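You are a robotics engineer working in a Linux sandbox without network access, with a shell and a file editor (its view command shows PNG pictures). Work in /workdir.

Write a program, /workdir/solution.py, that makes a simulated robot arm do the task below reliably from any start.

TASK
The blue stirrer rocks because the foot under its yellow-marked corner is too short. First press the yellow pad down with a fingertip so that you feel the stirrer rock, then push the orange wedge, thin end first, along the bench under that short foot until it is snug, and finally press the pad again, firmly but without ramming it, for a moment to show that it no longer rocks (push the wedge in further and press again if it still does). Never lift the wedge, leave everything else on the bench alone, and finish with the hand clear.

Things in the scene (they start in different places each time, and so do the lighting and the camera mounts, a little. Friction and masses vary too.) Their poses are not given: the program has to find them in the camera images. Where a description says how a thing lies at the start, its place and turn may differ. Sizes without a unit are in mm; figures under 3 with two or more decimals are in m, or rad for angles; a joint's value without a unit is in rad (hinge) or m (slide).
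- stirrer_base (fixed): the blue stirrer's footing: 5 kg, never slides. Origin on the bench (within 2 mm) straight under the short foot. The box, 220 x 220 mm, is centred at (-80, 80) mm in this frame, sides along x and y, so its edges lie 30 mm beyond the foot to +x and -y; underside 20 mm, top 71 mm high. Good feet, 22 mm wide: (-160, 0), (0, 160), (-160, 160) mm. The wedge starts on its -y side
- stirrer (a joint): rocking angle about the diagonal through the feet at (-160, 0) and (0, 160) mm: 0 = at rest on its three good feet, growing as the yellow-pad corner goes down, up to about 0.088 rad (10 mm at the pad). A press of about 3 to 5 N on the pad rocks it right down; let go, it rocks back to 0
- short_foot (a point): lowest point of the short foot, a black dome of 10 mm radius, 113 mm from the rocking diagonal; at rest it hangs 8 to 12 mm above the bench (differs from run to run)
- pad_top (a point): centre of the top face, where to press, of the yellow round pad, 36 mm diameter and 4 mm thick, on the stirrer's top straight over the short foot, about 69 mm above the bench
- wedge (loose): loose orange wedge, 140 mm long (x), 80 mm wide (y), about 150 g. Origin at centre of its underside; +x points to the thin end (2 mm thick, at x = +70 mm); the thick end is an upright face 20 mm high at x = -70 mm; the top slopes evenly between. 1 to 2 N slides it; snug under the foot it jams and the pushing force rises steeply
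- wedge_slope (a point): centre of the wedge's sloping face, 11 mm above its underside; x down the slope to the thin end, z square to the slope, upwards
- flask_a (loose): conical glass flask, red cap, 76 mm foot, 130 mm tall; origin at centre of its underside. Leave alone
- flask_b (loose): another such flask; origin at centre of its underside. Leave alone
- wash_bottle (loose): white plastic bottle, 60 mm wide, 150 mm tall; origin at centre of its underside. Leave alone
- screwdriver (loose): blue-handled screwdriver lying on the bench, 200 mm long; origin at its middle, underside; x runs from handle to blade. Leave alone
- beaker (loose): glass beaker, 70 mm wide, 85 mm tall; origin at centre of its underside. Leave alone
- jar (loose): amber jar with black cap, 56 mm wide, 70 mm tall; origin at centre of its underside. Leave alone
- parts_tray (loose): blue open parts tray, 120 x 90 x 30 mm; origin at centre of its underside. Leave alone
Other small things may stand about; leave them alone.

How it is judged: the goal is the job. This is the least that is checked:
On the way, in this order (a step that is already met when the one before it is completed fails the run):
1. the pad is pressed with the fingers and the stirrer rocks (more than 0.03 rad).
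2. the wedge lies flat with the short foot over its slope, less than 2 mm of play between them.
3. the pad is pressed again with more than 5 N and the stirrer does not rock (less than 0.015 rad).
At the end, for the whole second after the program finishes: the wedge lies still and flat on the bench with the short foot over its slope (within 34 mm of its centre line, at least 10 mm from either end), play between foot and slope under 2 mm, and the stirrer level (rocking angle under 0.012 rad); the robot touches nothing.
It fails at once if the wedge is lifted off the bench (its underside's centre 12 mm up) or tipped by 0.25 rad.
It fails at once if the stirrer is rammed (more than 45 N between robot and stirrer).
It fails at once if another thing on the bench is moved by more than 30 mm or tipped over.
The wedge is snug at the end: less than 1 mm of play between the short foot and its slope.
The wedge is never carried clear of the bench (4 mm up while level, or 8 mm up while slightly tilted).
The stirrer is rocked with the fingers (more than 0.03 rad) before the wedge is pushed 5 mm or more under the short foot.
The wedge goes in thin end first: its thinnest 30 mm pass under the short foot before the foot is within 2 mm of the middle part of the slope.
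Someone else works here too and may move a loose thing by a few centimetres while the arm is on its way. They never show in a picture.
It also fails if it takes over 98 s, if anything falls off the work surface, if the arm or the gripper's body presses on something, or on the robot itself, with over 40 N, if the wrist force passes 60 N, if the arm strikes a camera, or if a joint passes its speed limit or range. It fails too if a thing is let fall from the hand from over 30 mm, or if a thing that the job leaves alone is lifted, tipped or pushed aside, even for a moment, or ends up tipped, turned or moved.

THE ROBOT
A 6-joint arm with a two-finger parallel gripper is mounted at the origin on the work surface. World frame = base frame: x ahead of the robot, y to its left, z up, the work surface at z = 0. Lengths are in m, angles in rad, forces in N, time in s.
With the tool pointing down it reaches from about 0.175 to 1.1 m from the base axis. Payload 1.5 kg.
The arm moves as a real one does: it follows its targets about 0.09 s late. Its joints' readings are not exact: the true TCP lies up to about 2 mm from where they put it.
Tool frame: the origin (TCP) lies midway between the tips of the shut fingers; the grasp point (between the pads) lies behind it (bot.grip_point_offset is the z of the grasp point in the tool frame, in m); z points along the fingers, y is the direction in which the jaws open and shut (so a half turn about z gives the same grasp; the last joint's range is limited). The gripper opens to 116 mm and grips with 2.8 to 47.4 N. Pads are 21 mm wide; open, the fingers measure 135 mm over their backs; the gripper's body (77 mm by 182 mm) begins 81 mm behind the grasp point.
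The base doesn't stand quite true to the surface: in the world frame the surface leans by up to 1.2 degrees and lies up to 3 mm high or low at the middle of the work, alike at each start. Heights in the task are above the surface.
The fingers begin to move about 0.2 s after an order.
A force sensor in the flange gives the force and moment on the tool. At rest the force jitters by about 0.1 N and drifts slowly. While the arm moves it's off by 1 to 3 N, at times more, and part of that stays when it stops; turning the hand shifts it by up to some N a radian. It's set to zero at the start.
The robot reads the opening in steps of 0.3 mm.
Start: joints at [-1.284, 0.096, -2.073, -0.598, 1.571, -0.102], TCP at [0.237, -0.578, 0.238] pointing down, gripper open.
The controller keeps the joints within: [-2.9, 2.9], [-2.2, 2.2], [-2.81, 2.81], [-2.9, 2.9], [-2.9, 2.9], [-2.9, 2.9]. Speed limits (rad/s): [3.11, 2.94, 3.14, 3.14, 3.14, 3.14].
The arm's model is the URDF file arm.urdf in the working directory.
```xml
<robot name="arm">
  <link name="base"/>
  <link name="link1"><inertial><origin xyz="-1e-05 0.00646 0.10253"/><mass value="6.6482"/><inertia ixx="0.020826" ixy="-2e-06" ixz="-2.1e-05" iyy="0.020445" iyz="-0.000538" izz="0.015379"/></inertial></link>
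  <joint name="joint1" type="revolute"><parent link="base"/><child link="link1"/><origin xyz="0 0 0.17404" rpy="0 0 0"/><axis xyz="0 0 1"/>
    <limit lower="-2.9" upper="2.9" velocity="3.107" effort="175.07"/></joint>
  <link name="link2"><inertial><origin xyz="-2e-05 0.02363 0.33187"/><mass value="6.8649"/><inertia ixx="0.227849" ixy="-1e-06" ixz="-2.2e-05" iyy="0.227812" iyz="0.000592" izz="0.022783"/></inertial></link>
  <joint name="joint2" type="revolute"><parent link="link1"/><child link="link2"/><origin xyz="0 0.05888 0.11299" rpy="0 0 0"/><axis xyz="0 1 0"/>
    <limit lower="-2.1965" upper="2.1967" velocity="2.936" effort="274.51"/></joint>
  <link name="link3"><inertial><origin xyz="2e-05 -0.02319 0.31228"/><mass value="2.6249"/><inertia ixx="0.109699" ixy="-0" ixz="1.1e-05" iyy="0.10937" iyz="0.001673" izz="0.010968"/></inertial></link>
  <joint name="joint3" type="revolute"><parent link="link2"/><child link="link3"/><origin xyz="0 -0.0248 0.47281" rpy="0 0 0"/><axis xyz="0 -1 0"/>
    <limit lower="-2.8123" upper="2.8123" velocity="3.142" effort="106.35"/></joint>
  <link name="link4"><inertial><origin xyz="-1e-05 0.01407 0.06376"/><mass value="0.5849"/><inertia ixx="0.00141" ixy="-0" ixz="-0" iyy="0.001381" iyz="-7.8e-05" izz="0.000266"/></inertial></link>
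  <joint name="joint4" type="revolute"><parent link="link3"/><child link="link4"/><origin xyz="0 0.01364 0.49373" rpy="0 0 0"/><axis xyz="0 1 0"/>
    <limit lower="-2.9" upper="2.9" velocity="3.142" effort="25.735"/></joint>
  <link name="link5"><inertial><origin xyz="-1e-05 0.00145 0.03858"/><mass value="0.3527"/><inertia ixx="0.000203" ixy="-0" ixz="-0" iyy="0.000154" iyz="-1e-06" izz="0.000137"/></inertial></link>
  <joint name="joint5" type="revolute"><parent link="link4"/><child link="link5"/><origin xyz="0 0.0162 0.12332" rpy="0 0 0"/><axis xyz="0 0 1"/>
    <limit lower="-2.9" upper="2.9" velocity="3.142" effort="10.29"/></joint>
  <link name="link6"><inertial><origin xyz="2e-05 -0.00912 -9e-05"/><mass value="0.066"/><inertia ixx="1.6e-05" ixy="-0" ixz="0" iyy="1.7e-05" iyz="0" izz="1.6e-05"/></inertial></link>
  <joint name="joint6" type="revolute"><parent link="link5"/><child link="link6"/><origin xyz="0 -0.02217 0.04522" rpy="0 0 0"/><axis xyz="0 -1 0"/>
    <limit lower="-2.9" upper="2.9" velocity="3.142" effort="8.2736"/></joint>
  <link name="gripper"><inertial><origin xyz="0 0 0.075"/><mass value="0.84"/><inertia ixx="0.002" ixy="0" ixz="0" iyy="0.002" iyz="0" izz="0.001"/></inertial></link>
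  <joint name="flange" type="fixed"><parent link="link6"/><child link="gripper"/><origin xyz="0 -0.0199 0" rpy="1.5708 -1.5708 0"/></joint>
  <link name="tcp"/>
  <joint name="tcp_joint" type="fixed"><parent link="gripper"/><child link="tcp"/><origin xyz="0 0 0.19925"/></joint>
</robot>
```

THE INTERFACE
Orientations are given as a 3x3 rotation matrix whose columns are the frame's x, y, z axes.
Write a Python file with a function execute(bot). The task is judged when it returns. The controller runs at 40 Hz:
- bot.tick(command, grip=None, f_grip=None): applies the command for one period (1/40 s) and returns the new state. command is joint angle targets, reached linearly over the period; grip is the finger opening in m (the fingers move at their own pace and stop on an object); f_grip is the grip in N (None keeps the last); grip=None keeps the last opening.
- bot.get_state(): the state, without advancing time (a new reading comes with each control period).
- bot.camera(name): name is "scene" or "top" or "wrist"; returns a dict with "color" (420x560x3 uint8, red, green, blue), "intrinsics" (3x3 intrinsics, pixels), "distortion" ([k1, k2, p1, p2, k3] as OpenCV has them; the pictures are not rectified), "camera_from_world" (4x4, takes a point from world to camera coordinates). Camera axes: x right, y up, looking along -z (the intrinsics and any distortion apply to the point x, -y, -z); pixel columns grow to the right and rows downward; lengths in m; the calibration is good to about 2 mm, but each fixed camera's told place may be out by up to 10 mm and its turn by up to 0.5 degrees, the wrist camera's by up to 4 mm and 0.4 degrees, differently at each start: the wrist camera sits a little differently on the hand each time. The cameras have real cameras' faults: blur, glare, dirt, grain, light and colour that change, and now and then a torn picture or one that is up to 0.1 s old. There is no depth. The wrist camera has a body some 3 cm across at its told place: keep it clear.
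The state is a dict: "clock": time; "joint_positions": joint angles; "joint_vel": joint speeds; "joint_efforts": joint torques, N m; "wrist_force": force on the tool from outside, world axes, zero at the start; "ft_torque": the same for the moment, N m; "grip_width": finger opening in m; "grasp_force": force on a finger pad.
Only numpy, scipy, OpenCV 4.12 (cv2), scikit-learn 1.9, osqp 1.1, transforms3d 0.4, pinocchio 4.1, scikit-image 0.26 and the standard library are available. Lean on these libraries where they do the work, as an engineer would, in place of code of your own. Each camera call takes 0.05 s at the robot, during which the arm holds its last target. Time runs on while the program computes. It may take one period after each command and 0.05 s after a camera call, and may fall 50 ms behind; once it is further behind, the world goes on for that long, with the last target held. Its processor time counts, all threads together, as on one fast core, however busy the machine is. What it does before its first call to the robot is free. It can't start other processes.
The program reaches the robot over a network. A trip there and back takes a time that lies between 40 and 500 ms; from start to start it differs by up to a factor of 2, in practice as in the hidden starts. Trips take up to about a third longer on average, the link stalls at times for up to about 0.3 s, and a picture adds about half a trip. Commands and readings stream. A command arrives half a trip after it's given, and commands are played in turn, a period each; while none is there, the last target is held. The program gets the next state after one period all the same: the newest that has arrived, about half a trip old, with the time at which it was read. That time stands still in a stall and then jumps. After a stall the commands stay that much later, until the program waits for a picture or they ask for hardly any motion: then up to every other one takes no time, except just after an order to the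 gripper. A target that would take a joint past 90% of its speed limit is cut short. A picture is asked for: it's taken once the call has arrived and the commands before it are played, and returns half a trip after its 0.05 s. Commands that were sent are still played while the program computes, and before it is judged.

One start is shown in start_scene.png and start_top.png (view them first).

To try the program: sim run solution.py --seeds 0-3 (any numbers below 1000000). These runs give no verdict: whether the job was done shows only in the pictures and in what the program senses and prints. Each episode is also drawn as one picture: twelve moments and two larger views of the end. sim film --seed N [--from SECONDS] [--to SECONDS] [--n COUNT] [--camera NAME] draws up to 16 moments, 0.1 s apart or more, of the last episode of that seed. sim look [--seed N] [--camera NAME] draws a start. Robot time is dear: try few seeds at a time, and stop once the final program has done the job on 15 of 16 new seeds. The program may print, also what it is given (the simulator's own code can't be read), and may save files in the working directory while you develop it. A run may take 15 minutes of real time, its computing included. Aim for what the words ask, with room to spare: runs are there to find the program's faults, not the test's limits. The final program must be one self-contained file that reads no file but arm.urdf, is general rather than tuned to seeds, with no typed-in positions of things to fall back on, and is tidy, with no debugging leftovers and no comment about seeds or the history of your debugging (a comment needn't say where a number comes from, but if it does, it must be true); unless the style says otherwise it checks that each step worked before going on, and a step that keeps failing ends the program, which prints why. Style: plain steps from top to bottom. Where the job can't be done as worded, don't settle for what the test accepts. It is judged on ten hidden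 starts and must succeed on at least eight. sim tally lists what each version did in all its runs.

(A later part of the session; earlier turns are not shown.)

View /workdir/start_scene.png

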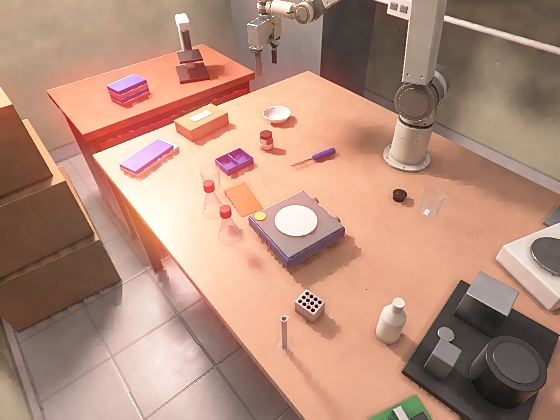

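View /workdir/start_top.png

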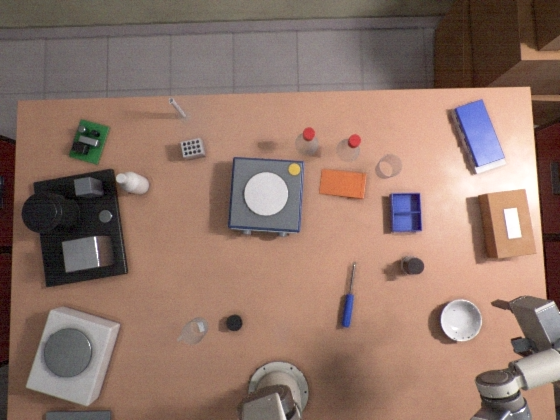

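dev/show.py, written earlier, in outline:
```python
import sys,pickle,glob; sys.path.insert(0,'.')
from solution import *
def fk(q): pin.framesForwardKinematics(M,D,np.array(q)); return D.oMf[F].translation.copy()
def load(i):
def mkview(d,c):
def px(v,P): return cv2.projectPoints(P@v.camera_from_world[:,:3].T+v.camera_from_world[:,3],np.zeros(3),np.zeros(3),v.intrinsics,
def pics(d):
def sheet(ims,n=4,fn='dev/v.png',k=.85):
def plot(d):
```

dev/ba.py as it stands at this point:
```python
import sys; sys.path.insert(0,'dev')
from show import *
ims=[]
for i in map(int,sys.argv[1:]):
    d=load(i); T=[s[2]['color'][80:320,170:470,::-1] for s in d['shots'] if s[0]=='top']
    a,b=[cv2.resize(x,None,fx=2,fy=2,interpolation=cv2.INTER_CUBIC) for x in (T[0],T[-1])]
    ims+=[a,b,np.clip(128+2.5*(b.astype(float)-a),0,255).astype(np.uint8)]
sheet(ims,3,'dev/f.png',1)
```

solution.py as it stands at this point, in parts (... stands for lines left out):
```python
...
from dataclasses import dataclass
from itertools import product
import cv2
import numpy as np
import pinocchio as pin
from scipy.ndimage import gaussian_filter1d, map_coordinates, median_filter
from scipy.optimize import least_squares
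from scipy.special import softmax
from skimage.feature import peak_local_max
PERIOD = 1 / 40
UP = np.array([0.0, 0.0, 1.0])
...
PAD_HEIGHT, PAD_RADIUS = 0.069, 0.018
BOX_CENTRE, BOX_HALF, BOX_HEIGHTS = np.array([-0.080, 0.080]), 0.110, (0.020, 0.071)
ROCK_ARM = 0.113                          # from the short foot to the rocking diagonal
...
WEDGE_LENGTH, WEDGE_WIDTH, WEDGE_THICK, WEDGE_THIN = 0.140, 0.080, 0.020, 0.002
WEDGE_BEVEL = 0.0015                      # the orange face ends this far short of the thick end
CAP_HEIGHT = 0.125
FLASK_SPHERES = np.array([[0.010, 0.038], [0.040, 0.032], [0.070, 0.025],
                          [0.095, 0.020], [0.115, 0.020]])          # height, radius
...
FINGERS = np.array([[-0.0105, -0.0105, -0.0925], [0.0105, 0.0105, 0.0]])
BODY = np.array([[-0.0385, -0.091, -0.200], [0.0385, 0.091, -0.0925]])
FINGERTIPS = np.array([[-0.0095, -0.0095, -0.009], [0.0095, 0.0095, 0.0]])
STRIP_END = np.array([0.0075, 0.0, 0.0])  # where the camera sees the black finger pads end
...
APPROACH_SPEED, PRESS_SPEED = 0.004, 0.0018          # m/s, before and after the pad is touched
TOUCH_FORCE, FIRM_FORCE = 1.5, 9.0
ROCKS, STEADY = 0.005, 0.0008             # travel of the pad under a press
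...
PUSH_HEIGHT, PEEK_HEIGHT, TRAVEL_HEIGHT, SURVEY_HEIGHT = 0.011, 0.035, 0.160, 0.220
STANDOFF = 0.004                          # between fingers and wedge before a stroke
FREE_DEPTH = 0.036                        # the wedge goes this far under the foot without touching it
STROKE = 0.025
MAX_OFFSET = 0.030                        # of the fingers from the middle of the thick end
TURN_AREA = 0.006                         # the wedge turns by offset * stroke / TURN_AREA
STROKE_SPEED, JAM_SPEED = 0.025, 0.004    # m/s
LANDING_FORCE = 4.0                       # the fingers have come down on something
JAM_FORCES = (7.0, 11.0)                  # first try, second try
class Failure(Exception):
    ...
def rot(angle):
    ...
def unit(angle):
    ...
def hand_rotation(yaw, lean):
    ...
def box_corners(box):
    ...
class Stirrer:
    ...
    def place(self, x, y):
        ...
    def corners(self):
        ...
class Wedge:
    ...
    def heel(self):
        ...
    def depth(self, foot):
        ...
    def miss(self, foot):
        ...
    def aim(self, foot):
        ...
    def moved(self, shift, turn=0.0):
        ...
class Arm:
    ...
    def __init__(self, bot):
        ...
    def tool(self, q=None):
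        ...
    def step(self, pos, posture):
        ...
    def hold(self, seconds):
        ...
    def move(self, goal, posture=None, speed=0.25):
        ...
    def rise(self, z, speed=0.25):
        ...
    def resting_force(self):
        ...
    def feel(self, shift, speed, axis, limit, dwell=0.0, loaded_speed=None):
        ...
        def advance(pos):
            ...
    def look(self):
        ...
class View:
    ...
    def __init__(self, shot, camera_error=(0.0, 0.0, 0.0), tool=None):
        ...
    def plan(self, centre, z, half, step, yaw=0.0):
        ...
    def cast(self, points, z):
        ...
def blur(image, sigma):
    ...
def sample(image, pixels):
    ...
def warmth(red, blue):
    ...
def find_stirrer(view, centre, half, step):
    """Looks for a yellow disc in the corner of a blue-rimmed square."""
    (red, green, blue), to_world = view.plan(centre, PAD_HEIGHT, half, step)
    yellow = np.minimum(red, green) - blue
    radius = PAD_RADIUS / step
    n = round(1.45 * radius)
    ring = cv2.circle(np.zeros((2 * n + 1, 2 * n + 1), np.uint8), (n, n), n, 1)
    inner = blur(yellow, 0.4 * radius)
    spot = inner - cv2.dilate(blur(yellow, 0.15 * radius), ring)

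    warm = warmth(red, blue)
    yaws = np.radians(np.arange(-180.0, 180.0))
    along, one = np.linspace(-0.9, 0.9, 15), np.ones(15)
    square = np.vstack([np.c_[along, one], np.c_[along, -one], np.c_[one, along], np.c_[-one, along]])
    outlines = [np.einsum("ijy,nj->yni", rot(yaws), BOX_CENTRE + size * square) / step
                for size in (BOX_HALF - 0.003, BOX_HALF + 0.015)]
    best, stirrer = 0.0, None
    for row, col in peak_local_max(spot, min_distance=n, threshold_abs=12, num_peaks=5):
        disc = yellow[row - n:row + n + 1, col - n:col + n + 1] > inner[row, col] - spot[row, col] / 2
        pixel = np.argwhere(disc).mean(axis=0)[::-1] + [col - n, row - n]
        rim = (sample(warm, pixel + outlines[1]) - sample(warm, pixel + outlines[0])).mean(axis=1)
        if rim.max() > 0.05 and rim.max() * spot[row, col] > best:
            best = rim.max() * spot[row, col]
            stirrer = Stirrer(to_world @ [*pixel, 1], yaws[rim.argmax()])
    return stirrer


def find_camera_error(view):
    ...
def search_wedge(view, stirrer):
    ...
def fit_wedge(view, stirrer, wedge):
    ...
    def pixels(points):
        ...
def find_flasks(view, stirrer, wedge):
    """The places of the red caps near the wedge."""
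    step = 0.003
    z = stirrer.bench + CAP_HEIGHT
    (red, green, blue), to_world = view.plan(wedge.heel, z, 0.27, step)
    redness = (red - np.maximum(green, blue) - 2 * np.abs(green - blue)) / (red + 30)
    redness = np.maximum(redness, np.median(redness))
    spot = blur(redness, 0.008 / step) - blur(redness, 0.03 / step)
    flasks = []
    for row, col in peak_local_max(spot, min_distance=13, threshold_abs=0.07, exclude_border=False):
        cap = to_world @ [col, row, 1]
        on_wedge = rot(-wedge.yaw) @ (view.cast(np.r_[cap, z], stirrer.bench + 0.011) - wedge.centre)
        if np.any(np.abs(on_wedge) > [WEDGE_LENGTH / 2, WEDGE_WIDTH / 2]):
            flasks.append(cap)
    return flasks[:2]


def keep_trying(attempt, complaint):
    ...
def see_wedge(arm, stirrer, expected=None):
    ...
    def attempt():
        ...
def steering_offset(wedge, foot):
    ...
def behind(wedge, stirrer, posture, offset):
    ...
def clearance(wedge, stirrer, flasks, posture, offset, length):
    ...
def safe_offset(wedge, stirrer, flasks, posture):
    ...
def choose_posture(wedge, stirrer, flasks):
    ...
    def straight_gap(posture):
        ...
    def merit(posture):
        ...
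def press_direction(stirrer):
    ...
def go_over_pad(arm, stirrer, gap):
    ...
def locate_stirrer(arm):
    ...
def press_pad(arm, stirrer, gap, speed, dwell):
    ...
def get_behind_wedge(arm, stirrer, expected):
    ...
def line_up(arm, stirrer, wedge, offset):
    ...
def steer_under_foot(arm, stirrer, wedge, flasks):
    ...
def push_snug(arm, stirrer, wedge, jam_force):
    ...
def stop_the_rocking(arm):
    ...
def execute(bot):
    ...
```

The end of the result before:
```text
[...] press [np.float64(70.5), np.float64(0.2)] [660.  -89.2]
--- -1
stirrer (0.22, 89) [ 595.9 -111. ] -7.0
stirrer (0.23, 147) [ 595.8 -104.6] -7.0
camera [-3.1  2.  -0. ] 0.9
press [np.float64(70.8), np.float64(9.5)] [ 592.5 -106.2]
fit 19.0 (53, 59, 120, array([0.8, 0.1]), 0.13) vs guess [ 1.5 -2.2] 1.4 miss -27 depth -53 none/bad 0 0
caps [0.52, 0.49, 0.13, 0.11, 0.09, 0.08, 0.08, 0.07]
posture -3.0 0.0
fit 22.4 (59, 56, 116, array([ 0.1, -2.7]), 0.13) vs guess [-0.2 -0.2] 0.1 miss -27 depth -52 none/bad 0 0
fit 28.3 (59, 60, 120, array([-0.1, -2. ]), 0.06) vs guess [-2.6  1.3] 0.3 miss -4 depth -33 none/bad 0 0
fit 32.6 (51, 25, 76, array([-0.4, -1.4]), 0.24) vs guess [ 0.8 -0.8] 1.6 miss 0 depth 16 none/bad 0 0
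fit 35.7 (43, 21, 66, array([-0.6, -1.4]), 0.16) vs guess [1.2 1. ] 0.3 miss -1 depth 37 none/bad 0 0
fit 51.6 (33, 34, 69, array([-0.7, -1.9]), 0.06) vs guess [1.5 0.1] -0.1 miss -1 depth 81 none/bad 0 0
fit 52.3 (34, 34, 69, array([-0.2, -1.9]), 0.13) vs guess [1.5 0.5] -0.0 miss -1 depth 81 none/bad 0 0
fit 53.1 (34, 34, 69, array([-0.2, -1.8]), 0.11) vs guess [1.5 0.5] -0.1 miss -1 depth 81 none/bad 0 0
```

```bash
cd /workdir; python3 - <<'E'
s=open('solution.py').read()
s=s.replace('- 2 * np.abs(green - blue)) / (red + 30)','- 1.5 * np.abs(green - blue)) / (red + 30)').replace('np.maximum(redness, np.median(redness))','np.maximum(redness, max(np.median(redness), 0.03))').replace('rim.max() > 0.05','rim.max() > 0.025')
open('solution.py','w').write(s)
E
python3 dev/marg.py -4 -3 -2 -1 | grep caps
for s in $(seq 24 140); do cp $(sim look --seed $s --camera wrist | awk '{print $2}') dev/looks/wrist_$s.png; done; rm pics/look_*
python3 - <<'E'
import sys; sys.path.insert(0,'dev')
from show import *
I={s:cv2.imread(f'dev/looks/wrist_{s}.png') for s in range(141)}
k={s:I[s][100:300,100:450].astype(float).mean() for s in I}
sat={s:np.median((I[s][100:230,150:450,2].astype(float)-I[s][100:230,150:450,0])/(I[s][100:230,150:450,2].astype(float)+I[s][100:230,150:450,0])) for s in I}
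o=sorted(k,key=k.get); so=sorted(sat,key=sat.get)
sel=o[::-1][:10]+o[:4]+so[::-1][:4]
for s in sel: cv2.putText(I[s],'%d %.0f'%(s,k[s]),(200,40),0,1,(255,0,0),2)
sheet([I[s] for s in sel],6,k=.57)
E
```

View /workdir/dev/v.png

```text
caps [0.2, 0.1]
caps [0.41, 0.39, 0.11, 0.08, 0.08]
caps [0.47, 0.44, 0.14, 0.12, 0.09, 0.09, 0.09, 0.08]
caps [0.41, 0.37]
```

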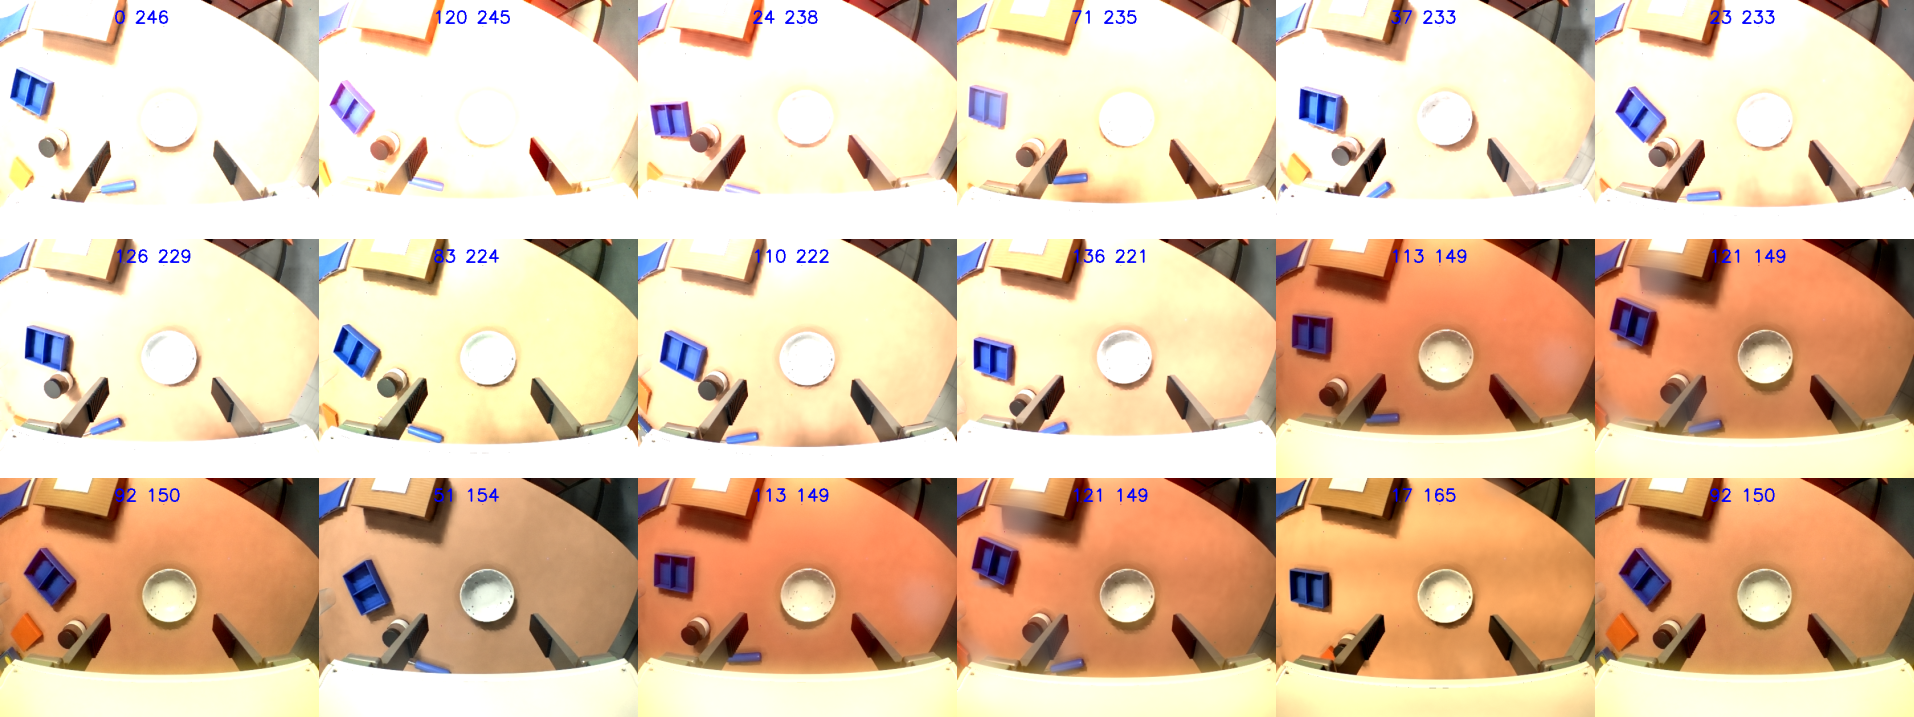

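```bash
cd /workdir; python3 - <<'E'
s=open('solution.py').read()
a="    for row, col in peak_local_max(spot, min_distance=13, threshold_abs=0.07, exclude_border=False):\n"
assert a in s
s=s.replace(a,"    for row, col in peak_local_max(spot, min_distance=13, threshold_abs=max(0.07, 0.35 * spot.max()),\n                                   exclude_border=False):\n")
open('solution.py','w').write(s)
E
cat solution.py dev/rec.py dev/extra.py > dev/run.py; for s in 48 120 113 62; do sim run dev/run.py --seeds $s; done; python3 dev/show.py -3 -2 -1;  python3 dev/marg.py -4 -3 -2 -1 | sed 's/flipped.*vs guess/vs guess/'; python3 dev/ba.py -4 -3 -2 -1
```

View /workdir/dev/v.png

View /workdir/dev/f.png

```text
seed 48: ran (67.23 s, 0.15 s of it while the program computed)
  peaks (forces smoothed over 0.04 s; joint_speed as a share of its limit): {'wrist_N': 22.58, 'joint_speed': 0.28}
  printed:
    first press: the pad went down 9.6 mm
    wedge -58 mm under the foot, 4 mm off its centre line
    wedge -8 mm under the foot, -1 mm off its centre line
    wedge 36 mm under the foot, 1 mm off its centre line
    wedge jammed at 9 N, 74 mm under the foot, -0 mm off its centre line
    test press: the pad went down 0.2 mm and was held with 17 N
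    done: the stirrer no longer rocks
    dev/rec/1799221208121003540.pkl
seed 48 drawn, picture: /workdir/pics/film_7_48.png
1 run
seed 120: ran (43.05 s, 0.05 s of it while the program computed)
  peaks (forces smoothed over 0.04 s; joint_speed as a share of its limit): {'wrist_N': 15.22, 'joint_speed': 0.3}
  printed:
    first press: the pad went down 9.6 mm
    stopped: the fingers could not be lowered behind the wedge
    dev/rec/1799221265721396343.pkl
seed 120 drawn, picture: /workdir/pics/film_8_120.png
1 run
seed 113: ran (66.78 s)
  peaks (forces smoothed over 0.04 s; joint_speed as a share of its limit): {'wrist_N': 24.2, 'joint_speed': 0.34}
  printed:
    first press: the pad went down 9.8 mm
    wedge -46 mm under the foot, 13 mm off its centre line
    wedge -23 mm under the foot, -1 mm off its centre line
    wedge 28 mm under the foot, 1 mm off its centre line
    wedge 37 mm under the foot, -0 mm off its centre line
    wedge jammed at 10 N, 70 mm under the foot, -1 mm off its centre line
    test press: the pad went down 0.2 mm and was held with 20 N
    done: the stirrer no longer rocks
    dev/rec/1799221352824985808.pkl
seed 113 drawn, picture: /workdir/pics/film_9_113.png
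1 run
seed 62: ran (68.98 s)
  peaks (forces smoothed over 0.04 s; joint_speed as a share of its limit): {'wrist_N': 20.73, 'joint_speed': 0.55}
  printed:
    first press: the pad went down 9.7 mm
    wedge -60 mm under the foot, 14 mm off its centre line
    wedge -37 mm under the foot, 3 mm off its centre line
    wedge 11 mm under the foot, -0 mm off its centre line
    wedge 35 mm under the foot, 1 mm off its centre line
    wedge jammed at 8 N, 68 mm under the foot, 1 mm off its centre line
    test press: the pad went down 0.5 mm and was held with 16 N
    done: the stirrer no longer rocks
    dev/rec/1799221439401122455.pkl
seed 62 drawn, picture: /workdir/pics/film_10_62.png
1 run
--- -4
stirrer (0.18, 84) [669.9 -96.4] -10.0
stirrer (0.21, 148) [666.1 -86.6] -11.0
camera [-5.6  3.7 -0. ] 0.88
press [np.float64(70.2), np.float64(9.6)] [660.  -89.3]
fit 20.4 (59, 60, 120, array([ 0.8, -0.5]), 0.3) vs guess [1.3 3.6] -1.6 miss 22 depth -78 none/bad 0 0
caps [0.47, 0.43]
posture 4.0 0.0
fit 24.1 (54, 44, 102, array([-0.7, -1.7]), 0.08) vs guess [-1.1 -0.9] 0.0 miss 23 depth -79 none/bad 0 0
fit 32.4 (48, 34, 93, array([-1.4, -3.1]), 0.24) vs guess [-2.9 -0.8] -0.9 miss 4 depth -58 none/bad 0 0
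fit 37.0 (54, 15, 72, array([-1.2, -3. ]), 0.08) vs guess [0.1 1.2] -1.2 miss -1 depth -8 none/bad 0 0
fit 41.2 (45, 16, 61, array([-1.3, -3. ]), 0.08) vs guess [ 0.4 -0.3] -0.1 miss 1 depth 36 none/bad 0 0
fit 54.6 (37, 30, 68, array([-0.9, -0.1]), 0.17) vs guess [0.5 0.8] 0.2 miss -0 depth 74 none/bad 0 0
press [np.float64(70.5), np.float64(0.2)] [660.  -89.3]
--- -3
stirrer (0.2, 77) [636.5  15.6] 19.0
stirrer (0.03, 54) [635.2  30.9] 106.0
camera [-2.9  3.5 -0. ] 0.89
press [np.float64(70.1), np.float64(9.6)] [633.6  26.6]
fit 20.1 (26, 37, 71, array([ -8. , -15.8]), 0.03) vs guess [43.2 -0.7] 0.3 miss 11 depth -93 none/bad 1 11
caps [0.1]
posture -45.0 0.0
fit 23.9 (36, 26, 105, array([-4.2, -8.5]), 0.28) vs guess [15.5 32.2] -0.1 miss -21 depth -77 none/bad 7 5
fit 27.3 (24, 24, 56, array([-8.,  0.]), 0.02) vs guess [-43.7   0.8] -0.6 miss -20 depth -121 none/bad 0 12
caps [0.1]
posture -53.0 0.0
fit 31.2 (43, 27, 94, array([-7.5, -7.5]), 0.23) vs guess [-5.5  8.5] -1.3 miss -22 depth -127 none/bad 3 9
fit 34.8 (16, 24, 52, array([-7.7, -8.4]), 0.07) vs guess [-31.1  -4.5] -0.1 miss -18 depth -158 none/bad 2 10
caps [0.1]
posture -53.0 0.0
fit 38.8 (47, 29, 107, array([-7.8, -7.8]), 0.2) vs guess [14.  8.] -0.9 miss -21 depth -145 none/bad 1 11
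--- -2
stirrer (0.24, 80) [501.9  76.9] 10.0
stirrer (0.15, 134) [495.   72.5] 10.0
camera [-4.9  0.8  0. ] 0.84
press [np.float64(69.0), np.float64(9.8)] [490.3  70.9]
fit 20.5 (55, 60, 120, array([ 1.4, -0.1]), 0.28) vs guess [0.1 0.9] 0.9 miss 31 depth -68 none/bad 0 0
caps [0.42, 0.28, 0.25, 0.23, 0.19, 0.15]
posture 13.0 0.0
fit 24.0 (57, 44, 103, array([ 0.1, -1. ]), 0.2) vs guess [ 0.6 -0.5] -0.0 miss 32 depth -67 none/bad 0 0
fit 32.5 (45, 53, 118, array([-0.7, -2.9]), 0.26) vs guess [-2.1  2.2] -3.2 miss 13 depth -46 none/bad 0 0
fit 35.8 (50, 34, 94, array([-0.2, -2.4]), 0.19) vs guess [-1.4 -3. ] 1.3 miss -1 depth -23 none/bad 0 0
fit 40.1 (47, 14, 66, array([-0.7, -0.2]), 0.22) vs guess [0.5 0.3] -0.3 miss 1 depth 28 none/bad 0 0
fit 42.2 (41, 12, 59, array([-0.6, -0.1]), 0.23) vs guess [1.1 1.9] -0.7 miss -0 depth 37 none/bad 0 0
fit 55.0 (23, 29, 64, array([-0.,  0.]), 0.45) vs guess [ 0.7 -1. ] 1.9 miss -1 depth 70 none/bad 0 0
press [np.float64(69.2), np.float64(0.2)] [490.3  70.9]
--- -1
stirrer (0.22, 78) [626.1  95.1] 21.0
stirrer (0.16, 140) [634.   99.8] 20.0
camera [1.4 2.  0. ] 0.87
press [np.float64(70.2), np.float64(9.7)] [636.   98.4]
fit 19.7 (59, 60, 120, array([0.9, 1.2]), 0.35) vs guess [-0.1  2.6] 0.3 miss 26 depth -81 none/bad 0 0
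caps [0.35, 0.33]
posture 119.0 0.2
fit 24.4 (60, 56, 116, array([0. , 1.4]), 0.05) vs guess [-0.9 -2.2] -0.0 miss 28 depth -82 none/bad 0 0
fit 32.3 (57, 46, 114, array([0.3, 0.6]), 0.17) vs guess [-1.7  2.1] -3.0 miss 14 depth -60 none/bad 0 0
fit 35.4 (57, 46, 113, array([0.3, 0.8]), 0.2) vs guess [-1.8 -1.4] -0.5 miss 3 depth -37 none/bad 0 0
fit 39.5 (42, 22, 64, array([0.1, 0. ]), 0.27) vs guess [-1.2 -0.8] -0.5 miss -0 depth 11 none/bad 0 0
fit 42.5 (26, 22, 48, array([-0.1,  0. ]), 0.06) vs guess [-0.7 -1.8] 0.5 miss 1 depth 35 none/bad 0 0
fit 55.2 (9, 30, 39, array([-0.,  0.]), 0.07) vs guess [-1.9  0.1] -0.8 miss 1 depth 68 none/bad 0 0
press [np.float64(70.6), np.float64(0.5)] [636.   98.4]
```

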